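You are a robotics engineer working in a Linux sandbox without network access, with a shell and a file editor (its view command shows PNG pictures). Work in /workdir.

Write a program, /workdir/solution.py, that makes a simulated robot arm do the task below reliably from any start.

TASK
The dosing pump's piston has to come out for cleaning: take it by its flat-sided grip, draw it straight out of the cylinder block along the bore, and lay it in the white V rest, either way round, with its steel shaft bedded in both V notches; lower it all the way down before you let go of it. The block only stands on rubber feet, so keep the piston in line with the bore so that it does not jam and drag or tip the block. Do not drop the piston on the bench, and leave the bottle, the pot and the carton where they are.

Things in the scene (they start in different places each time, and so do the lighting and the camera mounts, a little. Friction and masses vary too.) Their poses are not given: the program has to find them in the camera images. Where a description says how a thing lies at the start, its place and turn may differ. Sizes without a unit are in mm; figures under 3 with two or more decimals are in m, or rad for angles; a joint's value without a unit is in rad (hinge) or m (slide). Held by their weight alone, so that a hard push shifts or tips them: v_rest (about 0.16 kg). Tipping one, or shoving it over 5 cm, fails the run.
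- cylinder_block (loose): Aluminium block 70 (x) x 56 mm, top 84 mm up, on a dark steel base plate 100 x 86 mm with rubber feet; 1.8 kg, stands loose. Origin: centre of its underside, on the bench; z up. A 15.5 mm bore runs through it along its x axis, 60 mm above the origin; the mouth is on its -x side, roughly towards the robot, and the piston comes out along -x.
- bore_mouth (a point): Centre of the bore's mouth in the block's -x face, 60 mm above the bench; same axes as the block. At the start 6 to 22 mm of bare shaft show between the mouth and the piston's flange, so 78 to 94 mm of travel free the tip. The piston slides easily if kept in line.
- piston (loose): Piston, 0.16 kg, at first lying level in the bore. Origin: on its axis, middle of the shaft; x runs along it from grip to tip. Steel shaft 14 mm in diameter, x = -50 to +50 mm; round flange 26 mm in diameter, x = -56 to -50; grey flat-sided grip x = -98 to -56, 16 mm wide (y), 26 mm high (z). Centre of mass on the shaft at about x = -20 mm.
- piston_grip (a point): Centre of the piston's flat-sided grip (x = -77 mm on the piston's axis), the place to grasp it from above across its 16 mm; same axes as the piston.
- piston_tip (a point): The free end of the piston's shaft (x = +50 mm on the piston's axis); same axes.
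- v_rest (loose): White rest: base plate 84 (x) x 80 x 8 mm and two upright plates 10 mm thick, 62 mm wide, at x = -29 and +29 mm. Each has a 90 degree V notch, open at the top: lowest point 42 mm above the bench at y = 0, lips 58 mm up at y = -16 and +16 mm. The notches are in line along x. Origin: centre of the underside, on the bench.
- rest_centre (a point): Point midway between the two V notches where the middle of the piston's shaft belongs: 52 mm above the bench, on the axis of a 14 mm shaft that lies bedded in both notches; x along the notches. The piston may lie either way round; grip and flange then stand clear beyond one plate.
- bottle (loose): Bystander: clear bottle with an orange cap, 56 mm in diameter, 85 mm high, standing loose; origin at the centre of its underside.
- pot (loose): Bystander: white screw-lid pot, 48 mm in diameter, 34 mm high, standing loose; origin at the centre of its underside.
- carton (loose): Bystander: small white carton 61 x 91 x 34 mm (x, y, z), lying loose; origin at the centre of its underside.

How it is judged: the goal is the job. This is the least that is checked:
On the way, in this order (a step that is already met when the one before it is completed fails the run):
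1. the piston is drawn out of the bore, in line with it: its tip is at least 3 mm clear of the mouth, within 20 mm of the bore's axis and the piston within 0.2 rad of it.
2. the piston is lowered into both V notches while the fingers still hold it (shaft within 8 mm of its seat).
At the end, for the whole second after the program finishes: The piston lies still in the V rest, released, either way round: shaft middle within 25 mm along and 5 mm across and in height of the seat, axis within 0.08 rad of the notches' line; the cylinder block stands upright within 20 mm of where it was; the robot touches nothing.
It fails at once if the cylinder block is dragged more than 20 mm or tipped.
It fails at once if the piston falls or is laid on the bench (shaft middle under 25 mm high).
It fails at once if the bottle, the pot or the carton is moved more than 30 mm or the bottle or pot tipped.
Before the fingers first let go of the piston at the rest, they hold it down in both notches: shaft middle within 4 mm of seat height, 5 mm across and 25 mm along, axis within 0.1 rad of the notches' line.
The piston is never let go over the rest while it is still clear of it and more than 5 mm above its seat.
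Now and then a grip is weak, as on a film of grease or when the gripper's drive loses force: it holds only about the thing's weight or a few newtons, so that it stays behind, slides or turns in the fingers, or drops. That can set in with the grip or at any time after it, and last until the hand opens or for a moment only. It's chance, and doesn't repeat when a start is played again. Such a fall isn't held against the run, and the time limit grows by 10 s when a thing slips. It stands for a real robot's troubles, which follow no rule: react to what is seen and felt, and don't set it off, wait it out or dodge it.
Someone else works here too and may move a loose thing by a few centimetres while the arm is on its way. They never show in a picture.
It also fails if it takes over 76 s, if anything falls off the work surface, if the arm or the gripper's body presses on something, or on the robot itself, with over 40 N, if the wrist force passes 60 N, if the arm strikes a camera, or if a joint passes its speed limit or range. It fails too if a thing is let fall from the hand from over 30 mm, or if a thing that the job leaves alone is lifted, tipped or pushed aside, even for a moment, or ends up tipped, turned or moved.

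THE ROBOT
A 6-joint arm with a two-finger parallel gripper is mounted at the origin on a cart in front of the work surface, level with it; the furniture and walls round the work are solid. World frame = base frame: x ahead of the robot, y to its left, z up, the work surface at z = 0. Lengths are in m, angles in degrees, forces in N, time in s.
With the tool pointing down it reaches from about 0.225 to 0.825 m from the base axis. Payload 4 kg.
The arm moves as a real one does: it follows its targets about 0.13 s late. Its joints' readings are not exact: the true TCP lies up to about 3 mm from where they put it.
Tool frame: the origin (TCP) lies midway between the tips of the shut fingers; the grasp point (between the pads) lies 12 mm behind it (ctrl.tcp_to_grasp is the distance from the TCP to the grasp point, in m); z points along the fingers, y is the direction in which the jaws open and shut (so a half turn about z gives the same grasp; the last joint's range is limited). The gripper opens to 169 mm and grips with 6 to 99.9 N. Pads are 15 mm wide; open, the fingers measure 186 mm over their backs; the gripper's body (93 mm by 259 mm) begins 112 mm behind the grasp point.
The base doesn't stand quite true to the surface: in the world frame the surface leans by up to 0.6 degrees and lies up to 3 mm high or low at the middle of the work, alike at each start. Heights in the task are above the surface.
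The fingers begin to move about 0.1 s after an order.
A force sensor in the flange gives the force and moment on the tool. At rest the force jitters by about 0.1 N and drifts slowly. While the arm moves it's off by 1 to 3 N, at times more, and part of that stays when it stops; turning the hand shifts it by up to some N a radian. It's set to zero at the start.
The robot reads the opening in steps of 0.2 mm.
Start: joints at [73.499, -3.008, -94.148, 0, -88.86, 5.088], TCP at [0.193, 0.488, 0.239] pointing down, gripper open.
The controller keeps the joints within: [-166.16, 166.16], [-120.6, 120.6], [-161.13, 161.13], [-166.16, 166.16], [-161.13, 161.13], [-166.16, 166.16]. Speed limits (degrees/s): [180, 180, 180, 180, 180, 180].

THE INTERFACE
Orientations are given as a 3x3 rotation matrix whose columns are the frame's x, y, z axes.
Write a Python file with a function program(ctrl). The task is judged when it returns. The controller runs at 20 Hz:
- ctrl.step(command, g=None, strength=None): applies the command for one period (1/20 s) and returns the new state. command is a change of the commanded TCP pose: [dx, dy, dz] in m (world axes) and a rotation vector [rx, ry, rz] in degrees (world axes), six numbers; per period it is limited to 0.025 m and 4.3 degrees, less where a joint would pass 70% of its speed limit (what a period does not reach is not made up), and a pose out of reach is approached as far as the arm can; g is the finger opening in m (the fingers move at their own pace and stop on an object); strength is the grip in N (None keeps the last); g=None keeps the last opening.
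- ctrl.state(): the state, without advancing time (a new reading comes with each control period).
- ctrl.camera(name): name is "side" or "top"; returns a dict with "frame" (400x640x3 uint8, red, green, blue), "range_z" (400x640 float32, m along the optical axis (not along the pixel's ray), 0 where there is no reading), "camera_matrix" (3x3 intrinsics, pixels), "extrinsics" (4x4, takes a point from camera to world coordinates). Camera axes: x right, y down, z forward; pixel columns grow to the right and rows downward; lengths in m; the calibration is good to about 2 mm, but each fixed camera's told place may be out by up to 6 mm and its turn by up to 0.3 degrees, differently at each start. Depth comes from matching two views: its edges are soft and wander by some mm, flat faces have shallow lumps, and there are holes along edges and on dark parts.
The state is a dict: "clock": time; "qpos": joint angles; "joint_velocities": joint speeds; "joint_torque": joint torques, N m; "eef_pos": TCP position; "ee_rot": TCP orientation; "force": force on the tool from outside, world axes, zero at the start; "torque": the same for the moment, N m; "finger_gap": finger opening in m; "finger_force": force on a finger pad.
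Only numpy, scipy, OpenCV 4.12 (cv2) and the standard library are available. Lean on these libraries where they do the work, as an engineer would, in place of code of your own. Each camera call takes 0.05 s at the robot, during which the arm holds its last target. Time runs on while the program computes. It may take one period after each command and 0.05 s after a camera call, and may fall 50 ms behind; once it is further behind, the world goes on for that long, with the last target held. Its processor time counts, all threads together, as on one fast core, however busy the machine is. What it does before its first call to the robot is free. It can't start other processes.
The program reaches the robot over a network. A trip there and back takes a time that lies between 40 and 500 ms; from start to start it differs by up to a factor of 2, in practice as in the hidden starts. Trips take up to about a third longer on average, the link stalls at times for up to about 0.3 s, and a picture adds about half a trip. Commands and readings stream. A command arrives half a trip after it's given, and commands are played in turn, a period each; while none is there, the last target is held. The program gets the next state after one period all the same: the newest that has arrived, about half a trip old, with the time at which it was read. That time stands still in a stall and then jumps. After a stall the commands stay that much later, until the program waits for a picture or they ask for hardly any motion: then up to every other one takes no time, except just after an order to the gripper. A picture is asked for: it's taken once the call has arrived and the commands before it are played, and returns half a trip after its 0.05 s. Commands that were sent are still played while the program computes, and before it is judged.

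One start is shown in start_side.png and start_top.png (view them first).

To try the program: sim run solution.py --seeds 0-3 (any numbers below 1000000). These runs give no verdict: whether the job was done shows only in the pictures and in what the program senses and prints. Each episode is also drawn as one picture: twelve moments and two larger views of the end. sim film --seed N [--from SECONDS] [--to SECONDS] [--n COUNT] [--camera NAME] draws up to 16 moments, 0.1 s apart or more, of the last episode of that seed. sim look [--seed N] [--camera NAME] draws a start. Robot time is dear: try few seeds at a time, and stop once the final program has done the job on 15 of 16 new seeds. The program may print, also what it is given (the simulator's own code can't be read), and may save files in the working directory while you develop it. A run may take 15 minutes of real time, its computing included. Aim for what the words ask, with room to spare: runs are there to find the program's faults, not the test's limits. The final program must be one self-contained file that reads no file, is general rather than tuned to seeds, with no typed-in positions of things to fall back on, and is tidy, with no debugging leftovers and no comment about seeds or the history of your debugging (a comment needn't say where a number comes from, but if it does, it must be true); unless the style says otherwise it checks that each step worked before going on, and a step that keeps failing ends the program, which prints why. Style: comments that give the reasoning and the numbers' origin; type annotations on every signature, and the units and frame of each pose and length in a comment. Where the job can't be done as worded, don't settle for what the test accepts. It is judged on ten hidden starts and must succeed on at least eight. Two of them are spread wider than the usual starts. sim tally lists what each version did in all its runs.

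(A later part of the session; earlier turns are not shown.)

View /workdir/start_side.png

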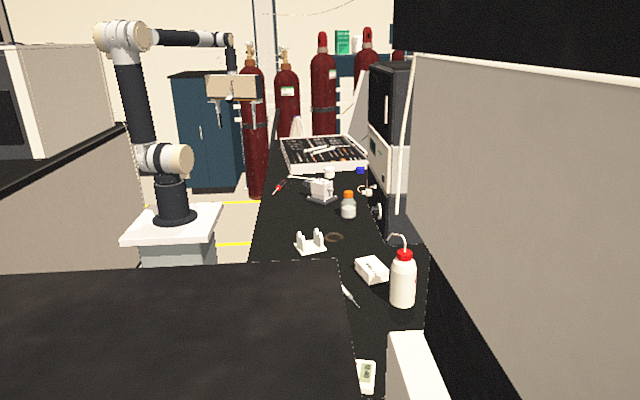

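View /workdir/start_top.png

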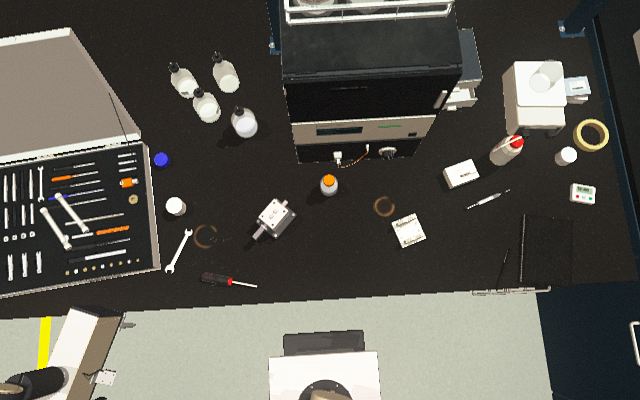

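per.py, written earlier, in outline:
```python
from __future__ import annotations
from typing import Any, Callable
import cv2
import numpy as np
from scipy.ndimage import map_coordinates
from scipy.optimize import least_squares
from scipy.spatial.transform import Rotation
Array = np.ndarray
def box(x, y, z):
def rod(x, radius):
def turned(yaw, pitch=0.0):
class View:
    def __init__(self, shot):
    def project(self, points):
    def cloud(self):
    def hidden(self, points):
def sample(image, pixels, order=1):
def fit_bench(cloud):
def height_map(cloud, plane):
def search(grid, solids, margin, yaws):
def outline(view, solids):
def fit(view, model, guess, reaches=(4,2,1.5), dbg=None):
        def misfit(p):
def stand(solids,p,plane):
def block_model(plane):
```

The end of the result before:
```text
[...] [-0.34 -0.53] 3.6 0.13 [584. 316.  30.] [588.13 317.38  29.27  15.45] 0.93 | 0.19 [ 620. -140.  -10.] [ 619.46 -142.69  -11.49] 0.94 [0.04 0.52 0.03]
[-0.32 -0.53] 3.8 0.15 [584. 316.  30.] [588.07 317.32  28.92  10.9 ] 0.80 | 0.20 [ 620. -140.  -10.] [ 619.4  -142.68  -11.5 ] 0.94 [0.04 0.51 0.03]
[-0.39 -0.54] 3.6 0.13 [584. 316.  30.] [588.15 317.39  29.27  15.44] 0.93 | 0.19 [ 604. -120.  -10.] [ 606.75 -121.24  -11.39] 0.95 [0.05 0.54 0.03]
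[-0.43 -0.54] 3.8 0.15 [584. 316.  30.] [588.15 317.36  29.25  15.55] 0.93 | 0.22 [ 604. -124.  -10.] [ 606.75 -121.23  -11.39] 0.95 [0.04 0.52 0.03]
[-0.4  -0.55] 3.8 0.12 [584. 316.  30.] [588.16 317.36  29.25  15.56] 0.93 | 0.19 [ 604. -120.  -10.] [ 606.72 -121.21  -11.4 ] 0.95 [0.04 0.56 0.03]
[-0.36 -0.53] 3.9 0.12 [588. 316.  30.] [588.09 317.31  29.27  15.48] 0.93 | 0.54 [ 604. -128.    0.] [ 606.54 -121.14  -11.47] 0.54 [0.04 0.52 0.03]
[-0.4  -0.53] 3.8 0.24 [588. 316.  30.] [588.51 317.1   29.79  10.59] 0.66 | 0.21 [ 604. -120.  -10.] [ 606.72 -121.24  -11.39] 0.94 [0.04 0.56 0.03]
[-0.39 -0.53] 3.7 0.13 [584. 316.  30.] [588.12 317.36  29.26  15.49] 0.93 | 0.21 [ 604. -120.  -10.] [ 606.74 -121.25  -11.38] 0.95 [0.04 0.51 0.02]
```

```bash
cd /workdir; cat > exp2.py <<'E'
import sys; sys.path.insert(0,'/workdir')
from per import *
import pickle
Ro=Rotation
def Rd(yaw): return turned(yaw)@np.diag([1,-1,-1.])
def program(ctrl):
    s=ctrl.state(); st={'p':s['eef_pos'].copy(),'R':s['ee_rot'].copy(),'tag':''}; log=[]; pics=[]
    def step(d,g=None,f=None):
        s=ctrl.step(d,g,f); log.append((st['tag'],st['p'].copy(),g,s)); return s
    def move(p,yaw,T,g=None,lin=False):
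        n=int(T*20); dp=np.array(p)-st['p']; dr=Ro.from_matrix(Rd(yaw)@st['R'].T).as_rotvec(degrees=True)
        u=np.linspace(0,1,n+1); u=np.diff(u if lin else 10*u**3-15*u**4+6*u**5)
        for k in u:
            st['p']=st['p']+dp*k; step(np.r_[dp*k,dr*k],g)
        st['R']=Rd(yaw)
    def hold(n,g=None,f=None):
        for i in range(n): step(np.zeros(6),g,f)
    def pic(n):
        c=dict(ctrl.camera(n)); c['name']=n; c['state']=ctrl.state(); pics.append(c); return View(c)
    v=pic('top');cl=v.cloud();pl=fit_bench(cl);g=height_map(cl,pl)
    b=search(g,BLOCK,3,np.radians(np.arange(-90,91,15)));r=search(g,REST,3,np.radians(np.arange(-90,90,15)))
    move([.39,b[2]-.1*np.sin(b[3]),.14],0,2,.05); hold(20)
    s=ctrl.state();st['p']=s['eef_pos'].copy();st['R']=s['ee_rot'].copy()
    v=pic('top');pic('side');cl=v.cloud();g=height_map(cl,pl)
    b=search(g,BLOCK,3,np.radians(np.arange(-90,91,15)))
    off,q,se=fit(v,lambda p:[box((-30.5,30.5),(-124.5,124.5),(-242,))@s['ee_rot'].T+s['eef_pos']+[p[0],p[1],0]],[0,0],(6,3,1.5))
    L=(cl-s['eef_pos'])@s['ee_rot'];m=(abs(L[:,0])<.02)&(L[:,1]>.06)&(L[:,1]<.11)&(L[:,2]<-.18)&(L[:,2]>-.3)
    dz=-np.median(L[m,2])-.242; off=np.r_[off,dz]
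    pb,q2,_=fit(v,block_model(pl),[*b[1:],.014]); print(off,q,pb,q2,pl)
    yaw=pb[2];ax,ay,az=turned(yaw).T
    grip=np.array([pb[0],pb[1],pl@[pb[0],pb[1],1]+.060-.0115])-ax*(.062+pb[3])-off
    move(grip+az*.05,yaw,1.5);hold(10);pic('top');pic('side')
    st['tag']='down';move(grip,yaw,1.2);hold(20,.028,10)
    st['tag']='close'
    for gg in np.arange(.028,.012,-.0002): hold(1,gg)
    hold(15); st['tag']='squeeze';hold(20,0.0,50)
    st['tag']='lat';move(grip+ay*.0015,yaw,1,lin=True);hold(15);move(grip-ay*.0015,yaw,2,lin=True);hold(15);move(grip,yaw,1,lin=True);hold(15)
    st['tag']='vert';move(grip+az*.003,yaw,1.5,lin=True);hold(15);move(grip+az*.0007,yaw,1,lin=True);hold(15)
    st['tag']='pull';out=grip+az*.0007-ax*(.1-pb[3]+.02);move(out,yaw,4);hold(20)
    v=pic('top');pic('side');cl=v.cloud();g=height_map(cl,pl);r=search(g,REST,3,np.radians(np.arange(-90,90,15)))
    pr,q2,_=fit(v,lambda p:stand(REST,p,pl),r[1:]);print(pr,q2)
    st['tag']='carry';move(out+az*.05,yaw,1)
    yaw=pr[2];ax,ay,az=turned(yaw).T
    seat=np.array([pr[0],pr[1],pl@[pr[0],pr[1],1]+.052-.0115])-ax*.077-off
    move(seat+az*.06,yaw,3);move(seat+az*.03,yaw,.7);hold(20);pic('top');pic('side')
    st['tag']='lower';move(seat+az*.006,yaw,1);hold(15);f0=ctrl.state()['force'][2]
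    for i in range(100):
        move(st['p']-az*.00015,yaw,.05)
        if ctrl.state()['force'][2]-f0>3:break
    st['tag']='seated';hold(20);pic('side');move(st['p']+az*.001,yaw,.5);hold(20)
    st['tag']='open';hold(20,.04);move(st['p']+az*.08,yaw,1);move(st['p']+[-.1,.1,0],yaw,1.5);hold(10);pic('top');pic('side')
    pickle.dump((log,pics,pb,pr,grip,seat),open('/workdir/data/exp2.pkl','wb'))
E
sim run exp2.py --seeds 4; cat > lg.py <<'E'
import pickle,numpy as np,cv2
from per import turned
np.set_printoptions(precision=2,suppress=True,linewidth=200)
log,pics,pb,pr,grip,seat=pickle.load(open('data/exp2.pkl','rb'))
last=None;o,R=grip,turned(pb[2]);f0=0;t0=0
for i,(tag,p,g,s) in enumerate(log):
    if tag=='carry' : o,R=seat,turned(pr[2])
    if tag!=last and tag in('close','lower'): f0=np.mean([l[3]['force'] for l in log[i-5:i]],0);t0=np.mean([l[3]['torque'] for l in log[i-5:i]],0)
    last=tag
    if i%4==0 and tag: print(tag,'%.2f'%s['clock'],(p-o)@R*1e3,(s['eef_pos']-o)@R*1e3,(s['force']-f0)@R,np.round((s['torque']-t0)@R*100,1),'%.1f'%(s['finger_gap']*1e3),'%.1f'%s['finger_force'])
E
python3 lg.py
```

```text
seed 4: ran (54.2 s, 0.66 s of it while the program computed)
  peaks (forces smoothed over 0.04 s; joint_speed as a share of its limit): {'wrist_N': 8.92, 'joint_speed': 0.28}
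  printed:
    [-0.00384356  0.00194774 -0.00596578] 0.5684210526315789 [ 0.65725311  0.09584793 -0.48770802  0.01228659] 0.9338842975206612 [-0.00557938 -0.00546766 -0.00301433]
    [ 0.54652889 -0.05139729  0.39460573] 1.0
seed 4 drawn, picture: /workdir/pics/film_4_4.png
1 run
down 8.64 [ 0.    0.   49.97] [ 0.01 -0.01 49.96] [-1.2   6.38 -0.37] [20.1  4.1 -7.6] 50.1 0.0
down 8.82 [ 0.    0.   46.77] [-0.05  0.06 49.96] [-1.41  6.37 -0.42] [19.8  4.4 -7.7] 50.1 0.0
down 9.00 [ 0.    0.   36.24] [-0.06  0.08 49.97] [-1.24  6.32 -0.42] [19.   3.9 -6.8] 50.1 0.0
down 9.22 [ 0.    0.   21.11] [-0.1   0.04 49.72] [-1.33  6.6   0.11] [19.6  3.8 -8. ] 50.1 0.0
down 9.45 [0.   0.   7.61] [ 0.39  0.51 43.83] [-1.06  6.43  0.91] [18.5  3.3 -6.4] 50.1 0.0
down 9.64 [0.  0.  0.8] [ 0.01  0.13 30.46] [-0.95  6.72  0.83] [20.   3.  -6.3] 50.1 0.0
down 9.84 [0. 0. 0.] [-0.16 -0.01 15.41] [-1.44  6.36  0.38] [19.   4.8 -8.1] 50.1 0.0
down 10.03 [0. 0. 0.] [-0.19 -0.06  4.98] [-1.82  5.99  0.17] [18.9  5.9 -7. ] 50.1 0.0
down 10.25 [0. 0. 0.] [-0.08  0.05  0.36] [-1.58  6.48  0.18] [17.5  4.9 -7.3] 50.1 0.0
down 10.43 [0. 0. 0.] [0.   0.14 0.13] [-1.53  6.45  0.21] [18.3  5.9 -5.8] 31.5 0.0
down 10.63 [0. 0. 0.] [-0.03  0.11  0.06] [-1.73  6.18  0.22] [18.6  5.3 -7.8] 28.1 0.0
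close 10.85 [0. 0. 0.] [-0.05  0.07 -0.01] [-0.32  0.29 -0.12] [-0.8 -0.2  0.8] 28.1 0.0
close 11.04 [0. 0. 0.] [-0.06  0.07 -0.03] [-0.41 -0.07 -0.07] [-0.3  0.1 -0.5] 28.1 0.0
close 11.25 [0. 0. 0.] [-0.06  0.07 -0.03] [ 0.02  0.22 -0.09] [-0.4  0.6 -1. ] 28.1 0.0
close 11.45 [0. 0. 0.] [-0.05  0.07 -0.03] [-0.16  0.22  0.05] [ 0.1  2.  -0.7] 27.5 0.0
close 11.62 [0. 0. 0.] [-0.06  0.07 -0.03] [-0.12  0.13  0.11] [0.1 0.9 0.1] 26.9 0.0
close 11.75 [0. 0. 0.] [-0.05  0.07 -0.02] [-0.23 -0.07  0.08] [ 1.2 -0.3  0.3] 26.5 0.0
close 12.04 [0. 0. 0.] [-0.06  0.08 -0.03] [-0.09  0.08 -0.23] [-0.1  0.  -0.4] 25.2 0.0
close 12.21 [0. 0. 0.] [-0.05  0.07 -0.02] [-0.41 -0.01  0.05] [-0.2  0.  -0.3] 24.6 0.0
close 12.45 [0. 0. 0.] [-0.06  0.08 -0.02] [-0.16  0.07 -0.04] [ 0.9 -0.4 -0.9] 23.6 0.0
close 12.63 [0. 0. 0.] [-0.06  0.07 -0.03] [-0.03  0.11  0.08] [0.8 0.4 0.1] 22.8 0.0
close 12.82 [0. 0. 0.] [-0.06  0.08 -0.03] [-0.15  0.16  0.05] [-0.5  1.2  0.1] 22.2 0.0
close 13.04 [0. 0. 0.] [-0.06  0.07 -0.03] [0.03 0.2  0.13] [-1.   0.  -0.2] 21.4 0.0
close 13.22 [0. 0. 0.] [-0.06  0.07 -0.03] [-0.14  0.15  0.06] [ 0.6  1.  -0.8] 20.8 0.0
close 13.43 [0. 0. 0.] [-0.06  0.08 -0.03] [-0.13  0.34  0.06] [0.1 0.7 1.1] 19.8 0.0
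close 13.62 [0. 0. 0.] [-0.11  0.12 -0.04] [-0.17  0.11  0.23] [1.6 1.  0. ] 19.2 0.0
close 13.76 [0. 0. 0.] [-0.11  0.12 -0.04] [-0.15  0.26  0.12] [2.  1.3 0.5] 18.6 0.1
close 14.05 [0. 0. 0.] [-0.11  0.55 -0.05] [-0.04  0.43  0.07] [4.8 2.2 0.3] 17.4 0.1
close 14.25 [0. 0. 0.] [-0.12  0.95 -0.06] [ 0.04  0.54 -0.09] [ 6.  3. -0.] 16.6 0.1
close 14.46 [0. 0. 0.] [-0.12  1.02 -0.05] [-0.11  0.23 -0.08] [ 5.7  5.2 -0.7] 16.0 10.0
close 14.62 [0. 0. 0.] [-0.13  1.04 -0.05] [ 0.04  0.36 -0.16] [ 5.8  2.3 -2.3] 16.0 10.0
close 14.85 [0. 0. 0.] [-0.11  1.04 -0.05] [ 0.06  0.06 -0.03] [ 4.5  1.4 -0.9] 16.0 10.0
close 15.03 [0. 0. 0.] [-0.12  1.03 -0.05] [-0.2   0.66 -0.12] [4.9 1.8 0.2] 16.0 10.0
close 15.22 [0. 0. 0.] [-0.12  1.02 -0.05] [-0.21  0.38 -0.26] [ 5.3  1.7 -0.1] 16.0 10.0
close 15.41 [0. 0. 0.] [-0.12  1.02 -0.06] [-0.01  0.41 -0.12] [5.5 1.4 0.5] 16.0 10.0
squeeze 15.57 [0. 0. 0.] [-0.12  1.03 -0.05] [ 0.06  0.37 -0.13] [ 4.3  1.3 -1.3] 16.0 10.0
squeeze 15.85 [0. 0. 0.] [-0.12  1.02 -0.05] [ 0.1   0.48 -0.08] [ 4.4  0.9 -1.7] 16.0 10.0
squeeze 15.98 [0. 0. 0.] [-0.11  1.02 -0.05] [ 0.1   0.46 -0.17] [ 5.   1.8 -1.4] 15.8 50.0
squeeze 16.24 [0. 0. 0.] [-0.11  1.01 -0.06] [-0.19  0.44 -0.21] [5.8 1.1 0.6] 15.8 49.9
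squeeze 16.40 [0. 0. 0.] [-0.12  1.01 -0.05] [0.03 0.46 0.08] [ 5.7 -0.1 -1.6] 15.8 50.0
lat 16.55 [0.   0.15 0.  ] [-0.11  1.01 -0.05] [-0.09  0.22 -0.25] [ 6.   1.7 -0.1] 15.8 49.9
lat 16.82 [-0.    0.45  0.  ] [-0.12  1.01 -0.06] [-0.02  0.31 -0.29] [ 4.9  0.7 -1.1] 15.8 49.9
lat 17.02 [-0.    0.75  0.  ] [-0.12  1.02 -0.05] [-0.31  0.21 -0.29] [ 4.9  2.1 -1.6] 15.8 49.9
lat 17.24 [-0.    1.05  0.  ] [-0.12  1.02 -0.15] [0.05 0.43 1.41] [ 3.8 -1.4  0.1] 15.8 49.9
lat 17.43 [-0.    1.35  0.  ] [-0.12  1.06 -0.29] [-0.33  0.2   2.62] [ 1.9 -4.5  1.5] 15.8 49.9
lat 17.63 [-0.   1.5  0. ] [-0.11  1.14 -0.45] [-0.1   0.21  4.67] [ 2.1 -9.4  0.6] 15.8 49.9
lat 17.85 [-0.   1.5  0. ] [-0.11  1.18 -0.36] [-0.27  0.3   3.97] [-2.4 -9.6 -1.2] 15.8 50.0
lat 18.04 [-0.   1.5  0. ] [-0.13  1.18 -0.32] [0.   0.05 3.5 ] [-3.6 -7.5 -1.8] 15.8 50.0
lat 18.26 [-0.   1.5  0. ] [-0.11  1.18 -0.27] [0.08 0.17 3.06] [-3.6 -7.8 -1.8] 15.8 50.0
lat 18.43 [-0.    1.27  0.  ] [-0.12  1.25 -0.24] [ 0.54 -0.05  2.45] [-11.8 -19.9  -3.3] 15.8 50.0
lat 18.66 [-0.    0.97  0.  ] [-0.14  1.28 -0.24] [ 0.59 -0.44  1.84] [-16.7 -23.7  -3.4] 15.8 50.0
lat 18.81 [-0.    0.67  0.  ] [-0.15  1.3  -0.23] [ 1.01 -0.63  2.04] [-17.4 -23.3  -6.4] 15.8 50.0
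lat 19.05 [-0.    0.38  0.  ] [-0.16  1.3  -0.24] [ 0.98 -0.67  2.07] [-17.2 -23.2  -5.6] 15.8 50.0
lat 19.23 [0.   0.08 0.  ] [-0.16  1.3  -0.24] [ 0.69 -0.54  2.05] [-18.9 -23.3  -7. ] 15.8 50.0
lat 19.43 [ 0.   -0.22  0.  ] [-0.16  1.28 -0.25] [ 0.58 -0.71  1.97] [-20.9 -23.8  -6.6] 15.8 50.0
lat 19.65 [ 0.   -0.52  0.  ] [-0.15  1.   -0.09] [-0.19  0.66  0.32] [ 8.1  2.  -1.5] 15.8 50.0
lat 19.80 [ 0.   -0.82  0.  ] [-0.21  0.84 -0.04] [ 0.16  0.93 -0.  ] [15.3 -9.3 -0.7] 15.8 49.9
lat 20.05 [ 0.   -1.12  0.  ] [-0.53  0.53  0.07] [ 0.62  1.19 -0.29] [ 22.6 -12.8   1.8] 15.8 49.9
lat 20.23 [ 0.   -1.42  0.  ] [-0.69  0.4   0.12] [-0.35  2.83  0.45] [61.9 12.5 10.3] 15.8 49.9
lat 20.41 [ 0.  -1.5  0. ] [-0.39  0.25  0.2 ] [-0.77  4.5   0.33] [99.9 21.9 17.4] 15.8 49.9
lat 20.62 [ 0.  -1.5  0. ] [-0.26  0.16  0.26] [-0.86  6.    0.41] [140.2  27.7  23.7] 15.8 50.0
lat 20.84 [ 0.  -1.5  0. ] [-0.23  0.13  0.3 ] [-0.84  6.36  0.28] [152.  27.  26.] 15.8 50.0
lat 21.04 [ 0.  -1.5  0. ] [-0.24  0.14  0.28] [-1.12  6.34  0.42] [151.7  26.6  26.5] 15.8 50.0
lat 21.25 [ 0.  -1.2  0. ] [-0.23  0.12  0.29] [-1.02  6.27  0.34] [151.6  28.9  26.4] 15.8 50.0
lat 21.43 [ 0.  -0.9  0. ] [-0.24  0.13  0.29] [-1.07  6.1   0.36] [150.5  26.4  26.3] 15.8 50.0
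lat 21.65 [ 0.  -0.6  0. ] [-0.24  0.14  0.28] [-1.18  6.15  0.3 ] [150.   27.   25.9] 15.8 50.0
lat 21.85 [ 0.  -0.3  0. ] [-0.23  0.13  0.29] [-1.23  6.28  0.4 ] [149.7  27.3  25. ] 15.8 50.0
lat 22.02 [0. 0. 0.] [-0.23  0.14  0.3 ] [-1.2   6.42  0.48] [153.9  28.1  26.7] 15.8 50.0
lat 22.20 [0. 0. 0.] [-0.23  0.15  0.3 ] [-0.8   6.29  0.27] [152.9  22.6  27.3] 15.8 50.0
lat 22.40 [0. 0. 0.] [-0.23  0.16  0.29] [-0.93  6.63  0.35] [156.3  21.5  26.3] 15.8 50.0
lat 22.61 [0. 0. 0.] [-0.24  0.16  0.3 ] [-0.69  6.71  0.08] [158.4  20.7  28. ] 15.8 50.0
vert 22.85 [0.  0.  0.1] [-0.24  0.16  0.29] [-1.05  6.69  0.12] [157.4  20.7  27.2] 15.8 50.0
vert 23.05 [0.  0.  0.5] [-0.24  0.15  0.29] [-0.96  6.76  0.39] [157.7  19.7  26.5] 15.8 50.0
vert 23.24 [0.  0.  0.9] [-0.24  0.17  0.3 ] [-0.66  6.53  0.35] [158.3  20.9  26.6] 15.8 50.0
vert 23.43 [0.  0.  1.3] [-0.24  0.17  0.29] [-0.91  6.58  0.25] [160.2  22.   26. ] 15.8 50.0
vert 23.64 [0.  0.  1.7] [-0.24  0.15  0.29] [-0.75  6.67  0.14] [157.7  20.9  26.7] 15.8 50.0
vert 23.84 [0.  0.  2.1] [-0.23  0.16  0.3 ] [-0.89  6.77  0.15] [159.2  20.3  27.9] 15.8 50.0
vert 24.05 [0.  0.  2.5] [-0.23  0.17  0.29] [-0.99  6.71  0.15] [157.6  21.1  28.4] 15.8 50.0
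vert 24.23 [0.  0.  2.9] [-0.23  0.15  0.29] [-0.8   6.72  0.31] [159.7  19.   28.1] 15.8 50.0
vert 24.44 [0. 0. 3.] [-0.24  0.13  0.44] [-0.3   6.54 -0.74] [159.    8.4  27.5] 15.8 50.0
vert 24.64 [0. 0. 3.] [-0.26  0.1   0.57] [ 0.06  6.75 -1.21] [159.7   1.1  27.8] 15.8 50.0
vert 24.84 [0. 0. 3.] [-0.29  0.07  0.65] [ 0.4   6.87 -1.7 ] [161.   -1.4  27.8] 15.8 50.0
vert 25.03 [0. 0. 3.] [-0.29  0.07  0.66] [ 0.22  6.91 -1.64] [160.8  -0.9  28.2] 15.8 50.0
vert 25.25 [0.   0.   2.54] [-0.28  0.07  0.66] [ 0.18  6.47 -1.93] [161.4  -0.7  27.7] 15.8 50.0
vert 25.42 [0.   0.   2.08] [-0.27  0.08  0.67] [ 0.25  6.72 -1.59] [161.4  -1.6  28.2] 15.8 50.0
vert 25.61 [0.   0.   1.62] [-0.28  0.09  0.68] [ 0.39  6.82 -1.61] [161.2  -1.7  28.8] 15.8 50.0
vert 25.85 [0.   0.   1.16] [-0.3   0.08  0.66] [ 0.38  6.9  -1.53] [159.7  -2.3  27.8] 15.8 50.0
vert 25.98 [0.  0.  0.7] [-0.29  0.06  0.66] [ 0.27  6.69 -1.57] [160.6  -0.9  29.3] 15.8 50.0
vert 26.26 [0.  0.  0.7] [-0.29  0.06  0.67] [ 0.34  6.75 -1.61] [160.8  -1.6  27.3] 15.8 50.0
vert 26.45 [0.  0.  0.7] [-0.29  0.1   0.66] [-0.    6.45 -1.75] [157.    6.6  26.6] 15.8 50.0
vert 26.62 [0.  0.  0.7] [-0.27  0.11  0.66] [-0.19  6.41 -1.35] [154.3  13.4  27.5] 15.8 50.0
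pull 26.84 [-0.   0.   0.7] [-0.28  0.1   0.64] [-0.38  6.27 -1.46] [152.6  13.7  25. ] 15.8 50.0
pull 27.00 [-0.24  0.    0.7 ] [-0.27  0.11  0.66] [-0.08  6.54 -1.55] [153.5  12.5  26.8] 15.8 50.0
pull 27.26 [-1.29  0.    0.7 ] [-0.26  0.09  0.65] [-0.35  6.59 -1.42] [151.8  13.6  25.6] 15.8 50.0
pull 27.45 [-3.57  0.    0.7 ] [-0.26  0.1   0.66] [-0.16  6.2  -1.46] [154.8  13.8  26.4] 15.8 50.0
pull 27.65 [-7.32  0.    0.7 ] [-0.26  0.15  0.64] [-0.3   6.19 -1.53] [146.2  13.2  24.7] 15.8 50.0
pull 27.82 [-12.62  -0.     0.7 ] [-0.84  0.21  0.68] [ 1.17  5.28 -0.89] [130.5 -18.3  24.9] 15.8 50.0
pull 28.05 [-19.39  -0.     0.7 ] [-3.89  0.16  0.69] [ 1.21  5.23 -1.74] [129.5 -19.2  25.4] 15.8 50.0
pull 28.23 [-27.46  -0.     0.7 ] [-7.36  0.13  0.7 ] [ 1.57  5.05 -1.33] [125.5 -20.9  27.3] 15.8 50.0
pull 28.41 [-36.54  -0.     0.7 ] [-11.9    0.04   0.67] [ 1.46  5.02 -0.61] [121.8 -19.6  27.5] 15.8 50.0
pull 28.66 [-46.31  -0.     0.7 ] [-21.61  -0.04   0.64] [ 1.11  4.31 -0.63] [103.4 -18.1  27.3] 15.8 50.0
pull 28.85 [-56.38  -0.     0.7 ] [-29.93  -0.17   0.62] [ 1.19  3.38 -1.46] [ 87.9 -15.7  26.1] 15.8 50.0
pull 29.05 [-66.35  -0.     0.7 ] [-39.31  -0.26   0.58] [ 0.98  3.12 -0.9 ] [ 73.9 -14.8  24.6] 15.8 50.0
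pull 29.22 [-75.82  -0.     0.7 ] [-47.51  -0.3    0.57] [ 0.53  2.18 -1.45] [ 60.9 -10.7  22.3] 15.8 50.0
pull 29.43 [-84.44  -0.     0.7 ] [-58.38  -0.32   0.57] [ 0.35  2.03 -1.29] [45.9 -7.7 18.1] 15.8 49.9
pull 29.55 [-91.89  -0.     0.7 ] [-64.18  -0.33   0.57] [ 0.96  1.35 -1.43] [38.6 -7.5 17.1] 15.8 49.9
pull 29.83 [-97.94  -0.     0.7 ] [-77.54  -0.3    0.57] [ 0.92  1.09 -1.56] [24.  -3.4 12.2] 15.8 49.9
pull 29.95 [-102.46   -0.      0.7 ] [-82.56  -0.27   0.58] [ 0.43  0.69 -1.55] [18.4 -0.5  9.8] 15.8 49.9
pull 30.25 [-105.46   -0.      0.7 ] [-94.4   -1.29   0.42] [ 0.29  0.25 -2.37] [2.  8.7 0.1] 15.8 49.9
pull 30.43 [-107.08   -0.      0.7 ] [-98.88  -0.55   0.61] [ 0.56  0.26 -2.68] [0.6 7.9 1.3] 15.8 49.9
pull 30.61 [-107.66   -0.      0.7 ] [-102.68   -0.22    0.67] [ 0.08  0.22 -1.86] [ 0.9  9.2 -0. ] 15.8 49.9
pull 30.85 [-107.71   -0.      0.7 ] [-105.93   -0.07    0.68] [ 0.09  0.18 -2.15] [ 1.4  8.8 -0.1] 15.8 49.9
pull 30.97 [-107.71   -0.      0.7 ] [-106.83   -0.04    0.68] [ 0.31  0.17 -2.3 ] [0.2 9.4 0.4] 15.8 49.9
pull 31.25 [-107.71   -0.      0.7 ] [-107.64   -0.01    0.68] [ 0.56 -0.06 -2.25] [0.6 8.3 1.4] 15.8 49.9
pull 31.39 [-107.71   -0.      0.7 ] [-107.67   -0.02    0.67] [ 0.3  -0.03 -2.22] [-0.9  7.7  1.1] 15.8 49.9
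pull 31.63 [-107.71   -0.      0.7 ] [-107.67   -0.01    0.67] [ 0.48 -0.04 -2.4 ] [-0.   8.5  0.2] 15.8 49.9
carry 33.18 [120.19 233.9    7.34] [120.19 233.95   7.23] [ 0.13 -0.21 -2.47] [7.5 5.4 0.3] 15.8 49.9
carry 33.35 [120.19 233.9   12.45] [120.19 233.94   7.24] [ 0.42 -0.41 -2.12] [7.2 7.  0.6] 15.8 49.9
carry 33.61 [120.19 233.9   27.62] [120.2  233.95   7.24] [ 0.   -0.21 -2.54] [ 5.9  5.3 -0.4] 15.8 49.9
carry 33.79 [120.19 233.9   45.52] [120.28 233.93   7.48] [ 0.34 -0.23 -2.51] [7.8 4.7 0.5] 15.8 49.9
carry 33.84 [120.19 233.9   55.95] [120.3  233.91   7.91] [ 0.84 -0.11 -2.54] [6.1 0.7 0.9] 15.8 49.9
carry 34.15 [120.18 233.89  57.28] [119.42 233.27  25.86] [-0.08 -0.08 -2.91] [ 7.8  5.  -0.7] 15.8 49.9
carry 34.40 [119.57 232.71  57.29] [119.73 233.41  40.74] [-0.53  0.01 -3.07] [ 5.9  8.2 -1.4] 15.8 49.9
carry 34.57 [116.99 227.68  57.35] [120.34 233.86  51.74] [-0.04 -0.02 -1.57] [ 7.8  4.  -0.4] 15.8 49.9
carry 34.80 [111.59 217.18  57.47] [120.21 234.06  56.99] [ 0.21  0.1  -2.36] [ 6.2  5.5 -0.8] 15.8 49.9
carry 34.99 [103.15 200.75  57.66] [120.11 233.91  57.61] [ 0.25 -0.14 -2.41] [ 8.1  4.8 -1.3] 15.8 49.9
carry 35.16 [ 91.92 178.9   57.92] [119.89 231.52  59.04] [ 0.46  0.35 -1.86] [7.2 1.6 0.1] 15.8 49.9
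carry 35.41 [ 78.53 152.83  58.22] [112.26 217.92  58.09] [-0.74  0.89 -2.55] [9.7 5.1 0.2] 15.8 49.9
carry 35.62 [ 63.85 124.26  58.55] [103.51 200.6   58.29] [ 0.43  0.48 -1.93] [ 9.9  6.7 -0.1] 15.8 49.9
carry 35.77 [48.9  95.17 58.89] [ 95.36 184.6   58.51] [-0.02  0.7  -1.91] [ 8.7  8.2 -0.4] 15.8 49.9
carry 35.91 [34.74 67.61 59.21] [ 86.46 167.15  58.74] [-0.36 -0.67 -2.22] [7.  8.5 1.4] 15.8 49.9
carry 36.21 [22.33 43.46 59.49] [ 65.05 125.31  59.27] [-0.73 -0.03 -2.05] [ 3.3 11.1  0.3] 15.8 49.9
carry 36.40 [12.44 24.21 59.72] [50.72 97.31 59.6 ] [-1.63 -0.58 -2.13] [ 1.8 13.9  2.7] 15.8 49.9
carry 36.55 [ 5.52 10.74 59.87] [39.55 75.36 59.86] [-1.76 -0.66 -1.98] [-0.8 15.2  3. ] 15.8 49.9
carry 36.79 [ 1.59  3.09 59.96] [23.87 45.12 60.19] [-2.57 -0.98 -1.61] [-4.3 17.6  3.6] 15.8 49.9
carry 37.02 [ 0.14  0.27 60.  ] [12.17 23.39 60.28] [-2.52 -1.39 -2.18] [-6.4 17.9  3.6] 15.8 49.9
carry 37.21 [-0.   0.  59.9] [ 4.76 10.77 60.28] [-2.57 -1.45 -2.12] [-7.8 18.6  3.5] 15.8 49.9
carry 37.27 [-0.    0.   52.61] [ 3.06  8.   60.25] [-3.42 -1.38 -1.61] [-9.3 20.5  4.3] 15.8 49.9
carry 37.58 [-0.    0.   37.39] [-0.31  0.85 59.81] [-2.91 -1.86 -2.22] [-7.  17.2  3.8] 15.8 49.9
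carry 37.81 [-0.   0.  30.1] [-0.25  0.38 59.63] [-2.82 -1.72 -2.15] [-5.7 17.8  3.4] 15.8 49.9
carry 38.00 [-0.  0. 30.] [ 1.76 -0.65 54.77] [-2.92 -1.97 -1.41] [-7.8 14.8  3.1] 15.8 49.9
carry 38.21 [-0.  0. 30.] [ 0.41  0.03 38.58] [-3.51 -1.96 -1.98] [-7.4 20.3  4.8] 15.8 49.9
carry 38.38 [-0.  0. 30.] [-0.01  0.25 31.04] [-2.74 -2.17 -2.35] [-7.5 18.4  5.1] 15.8 49.9
carry 38.55 [-0.  0. 30.] [ 0.16  0.13 30.17] [-2.65 -2.04 -1.71] [-8.2 18.4  5. ] 15.8 49.9
carry 38.81 [-0.  0. 30.] [ 0.1   0.1  30.05] [-2.65 -1.95 -1.91] [-6.6 17.7  3.5] 15.8 49.9
lower 40.19 [-0.    0.   29.36] [-0.03  0.05 29.92] [-0.22 -0.01 -0.11] [ 0.8 -0.8 -0.5] 15.8 49.9
lower 40.41 [-0.    0.   24.36] [-0.03  0.05 29.92] [-0.2   0.18 -0.07] [-0.2  0.1  0.2] 15.8 49.9
lower 40.62 [-0.    0.   15.76] [-0.03  0.05 29.93] [-0.09 -0.15  0.09] [1.4 0.2 0.8] 15.8 49.9
lower 40.83 [-0.    0.    8.48] [ 0.06  0.01 28.37] [-0.16 -0.22  0.41] [-1.1 -0.7  1.2] 15.8 49.9
lower 41.04 [-0.    0.    6.03] [ 0.01  0.03 21.63] [-0.18  0.22  0.15] [ 0.7  0.6 -0.5] 15.8 49.9
lower 41.20 [-0.  0.  6.] [-0.08  0.08 14.82] [-0.46  0.18  0.01] [-0.7  0.9 -0.2] 15.8 49.9
lower 41.42 [-0.  0.  6.] [-0.14  0.1   7.83] [-0.44  0.01 -0.12] [-0.  -0.5 -0.8] 15.8 49.9
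lower 41.63 [-0.  0.  6.] [0.   0.03 6.09] [-0.22  0.04  0.12] [-1.1 -2.1 -0.4] 15.8 49.9
lower 41.82 [-0.  0.  6.] [0.04 0.01 6.05] [ 0.21 -0.2  -0.18] [-1.6 -2.1 -0.2] 15.8 49.9
lower 42.04 [-0.   0.   5.4] [0.02 0.02 6.02] [-0.24 -0.26  0.12] [-2.   0.1  0.7] 15.8 49.9
lower 42.24 [-0.   0.   4.8] [0.01 0.04 6.01] [-0.11 -0.45  0.18] [-0.7  0.5 -0.5] 15.8 49.9
lower 42.45 [-0.   0.   4.2] [-0.01  0.04  5.58] [ 0.03 -0.19  0.16] [-0.4  0.1  0.2] 15.8 49.9
lower 42.62 [-0.   0.   3.6] [-0.02  0.05  5.13] [-0.06 -0.24  0.59] [-1.1  0.5 -0.2] 15.8 49.9
lower 42.84 [-0.  0.  3.] [-0.01  0.04  4.5 ] [ 0.2  -0.09  0.35] [-0.3  0.6 -1.1] 15.8 49.9
lower 43.04 [-0.   0.   2.4] [-0.01  0.04  3.91] [ 0.16 -0.14  0.28] [-0.9 -0.7  0. ] 15.8 49.9
lower 43.22 [-0.   0.   1.8] [-0.01  0.04  3.39] [-0.28 -0.14 -0.02] [ 1.  -1.7  0.8] 15.8 49.9
lower 43.42 [-0.   0.   1.2] [-0.01  0.04  2.81] [-0.21  0.03  0.08] [-1.4 -0.2  0.5] 15.8 49.9
lower 43.54 [-0.   0.   0.6] [0.02 0.02 2.46] [-0.01 -0.52  0.33] [-3.3 -0.6 -0.4] 15.8 49.9
lower 43.77 [-0.  0.  0.] [ 0.3  -0.16  1.94] [-0.28 -0.46  0.87] [-16.6  -2.8  -4.1] 15.8 50.0
lower 44.04 [-0.   0.  -0.6] [ 0.96 -0.49  1.13] [ 0.19 -0.66  1.37] [-19.7 -13.3  -5.6] 15.8 50.0
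lower 44.23 [-0.   0.  -1.2] [ 0.62 -0.31  0.63] [ 0.37 -0.93  1.91] [-21.2 -25.   -7.5] 15.8 50.0
seated 44.44 [-0.    0.   -1.65] [ 0.58 -0.33  0.36] [ 0.18 -0.7   4.69] [-20.  -30.3  -5.6] 15.8 50.0
seated 44.60 [-0.    0.   -1.65] [ 0.58 -0.37  0.1 ] [-0.2  -0.55  7.78] [-14.7 -31.2  -4.6] 15.8 50.0
seated 44.83 [-0.    0.   -1.65] [ 0.6  -0.42 -0.15] [-0.94 -0.1  10.08] [ -0.8 -21.2  -1.4] 15.8 50.0
seated 45.04 [-0.    0.   -1.65] [ 0.6  -0.43 -0.18] [-1.35  0.15 10.78] [ -0.5 -21.4   0.1] 15.8 50.0
seated 45.23 [-0.    0.   -1.65] [ 0.59 -0.42 -0.19] [-1.37  0.09 10.74] [ -1.6 -21.3  -1.7] 15.8 50.0
seated 46.04 [-0.    0.   -1.64] [ 0.59 -0.43 -0.19] [-1.37 -0.22 10.57] [ -1.  -22.2  -0.9] 15.8 50.0
seated 46.25 [-0.    0.   -1.15] [ 0.6  -0.44 -0.18] [-1.21 -0.22 10.64] [ -0.5 -21.6  -0.8] 15.8 50.0
seated 46.45 [-0.    0.   -0.66] [ 0.6  -0.44 -0.18] [-1.08 -0.05 10.56] [ -0.9 -22.4  -1.2] 15.8 50.0
seated 46.64 [-0.    0.   -0.65] [ 0.59 -0.44 -0.18] [-1.41  0.15 10.58] [  0.1 -23.6  -2.3] 15.8 50.0
seated 46.84 [-0.    0.   -0.65] [ 0.59 -0.44 -0.19] [-1.1  -0.23 10.56] [  0.5 -22.4  -2. ] 15.8 50.0
seated 47.04 [-0.    0.   -0.65] [ 0.6  -0.44 -0.18] [-1.3   0.09 10.64] [ -0.5 -21.8  -1.1] 15.8 50.0
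seated 47.19 [-0.    0.   -0.65] [ 0.6  -0.42 -0.18] [-1.25  0.07 10.58] [ -1.5 -22.2  -0.5] 15.8 50.0
seated 47.40 [-0.    0.   -0.65] [ 0.59 -0.44 -0.19] [-1.08 -0.13 10.78] [ -1.3 -21.7  -1.5] 15.8 50.0
open 47.65 [-0.    0.   -0.65] [ 0.6  -0.44 -0.18] [-1.25  0.08 10.57] [ -0.9 -22.2  -1.6] 15.8 50.0
open 47.85 [-0.    0.   -0.65] [ 0.59 -0.42 -0.19] [-1.15 -0.05 10.54] [ -1.  -21.7  -1.2] 15.8 50.0
open 48.01 [-0.    0.   -0.65] [-0.15  0.03 -0.98] [-0.03 -0.07  1.56] [ 0.6 -9.   1.1] 24.2 0.0
open 48.25 [-0.    0.   -0.65] [-1.3   0.58 -1.31] [-0.11 -0.08  1.25] [ -0.7 -10.5  -0.7] 39.8 0.0
open 48.42 [-0.    0.   -0.65] [-1.31  0.58 -1.31] [-0.07  0.    1.5 ] [  0.4 -11.8   0.7] 40.0 0.0
open 48.62 [-0.    0.    1.48] [-1.29  0.57 -1.3 ] [-0.05  0.09  1.75] [  0.6 -11.6  -0.5] 40.0 0.0
open 48.83 [-0.    0.   18.16] [-1.3   0.58 -1.31] [0.01 0.1  1.63] [  0.9 -12.   -0.4] 40.0 0.0
open 49.02 [-0.   0.  46.8] [-1.31  0.58 -1.32] [0.31 0.06 1.45] [  0.9 -11.6  -0.2] 40.0 0.0
open 49.26 [-0.    0.   71.07] [-2.99  1.43  6.25] [-0.65  0.36  0.2 ] [  0.8 -11.2   0.1] 40.0 0.0
open 49.46 [-0.    0.   79.26] [-0.39  0.13 32.01] [-0.5  -0.04  1.73] [ -0.1 -11.1  -0.2] 40.0 0.0
open 49.58 [-0.46  1.12 79.35] [ 0.66 -0.33 50.59] [ 0.21 -0.24  0.84] [  1.5 -11.3   0.2] 40.0 0.0
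open 49.83 [-4.67 11.34 79.35] [ 0.42 -0.2  74.78] [-0.39  0.13  1.85] [  0.7 -10.   -0. ] 40.0 0.0
open 49.95 [-14.09  34.21  79.35] [ 0.13 -0.05 78.45] [-0.02 -0.03  1.49] [ -0.9 -11.5   0. ] 40.0 0.0
open 50.25 [-26.94  65.38  79.35] [-1.48  5.89 80.82] [-0.09 -0.97  1.11] [ -5.9 -12.7   1.6] 40.0 0.0
open 50.42 [-39.78  96.55  79.35] [-8.37 21.32 79.97] [-0.05 -0.76  0.38] [ -5.2 -11.8   0.6] 40.0 0.0
open 50.65 [-49.2  119.42  79.35] [-21.38  53.    79.8 ] [ 0.29 -0.31  0.81] [ -1.1 -11.6  -0.1] 40.0 0.0
open 50.81 [-53.41 129.64  79.35] [-29.35  73.5   79.78] [ 0.01 -1.72  1.66] [-10.2  -8.3   1.1] 40.0 0.0
open 51.02 [-53.87 130.76  79.35] [-40.62  99.3   79.52] [ 0.48 -0.18  1.56] [ -0.9 -11.3  -0.1] 40.0 0.0
open 51.25 [-53.87 130.76  79.35] [-50.34 123.35  79.47] [0.17 0.15 1.51] [ 0.5 -6.8  1.1] 40.0 0.0
open 51.45 [-53.87 130.76  79.35] [-53.44 130.43  79.36] [0.14 0.08 1.03] [ 1.5 -8.7 -0.5] 40.0 0.0
```

View /workdir/pics/film_4_4.png

```bash
cd /workdir; python3 - <<'E'
import pickle,cv2,numpy as np
log,pics,*_=pickle.load(open('data/exp2.pkl','rb'))
t=[cv2.resize(c['frame'][130:290,230:390,::-1],None,fx=2.4,fy=2.4,interpolation=cv2.INTER_CUBIC) for c in pics if c['name']=='top'][1:]
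s=[cv2.resize(c['frame'][150:278,255:383,::-1],None,fx=5,fy=5,interpolation=0) for c in pics if c['name']=='side']
print(len(t),len(s))
cv2.imwrite('pics/a.png',np.vstack([np.hstack(t),np.hstack(s[:3]),np.hstack(s[3:6])]))
E
```

View /workdir/pics/a.png

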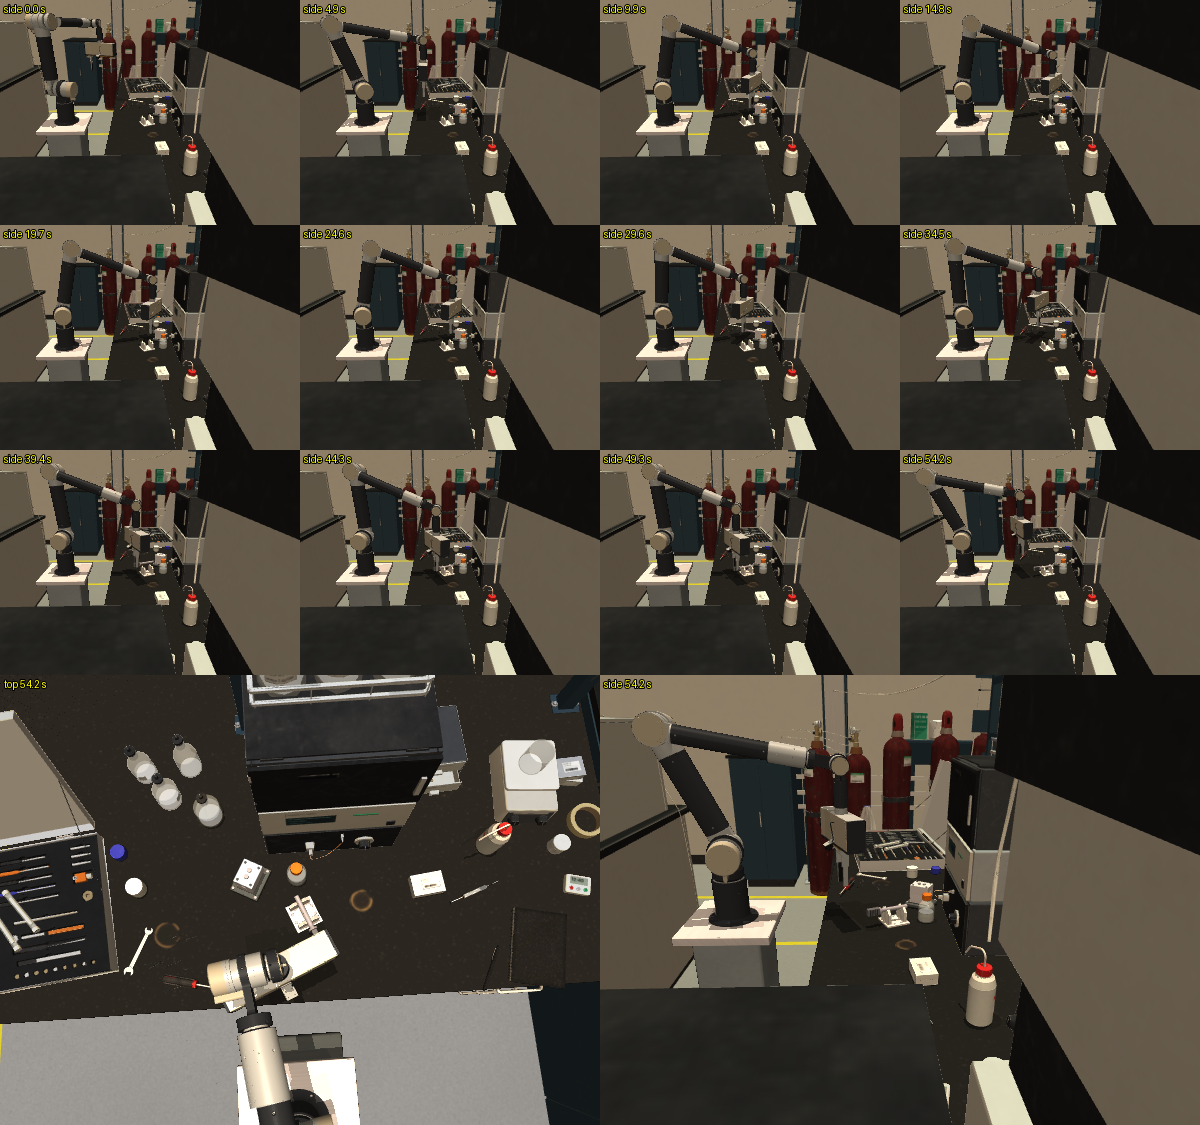

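```text
5 6
```

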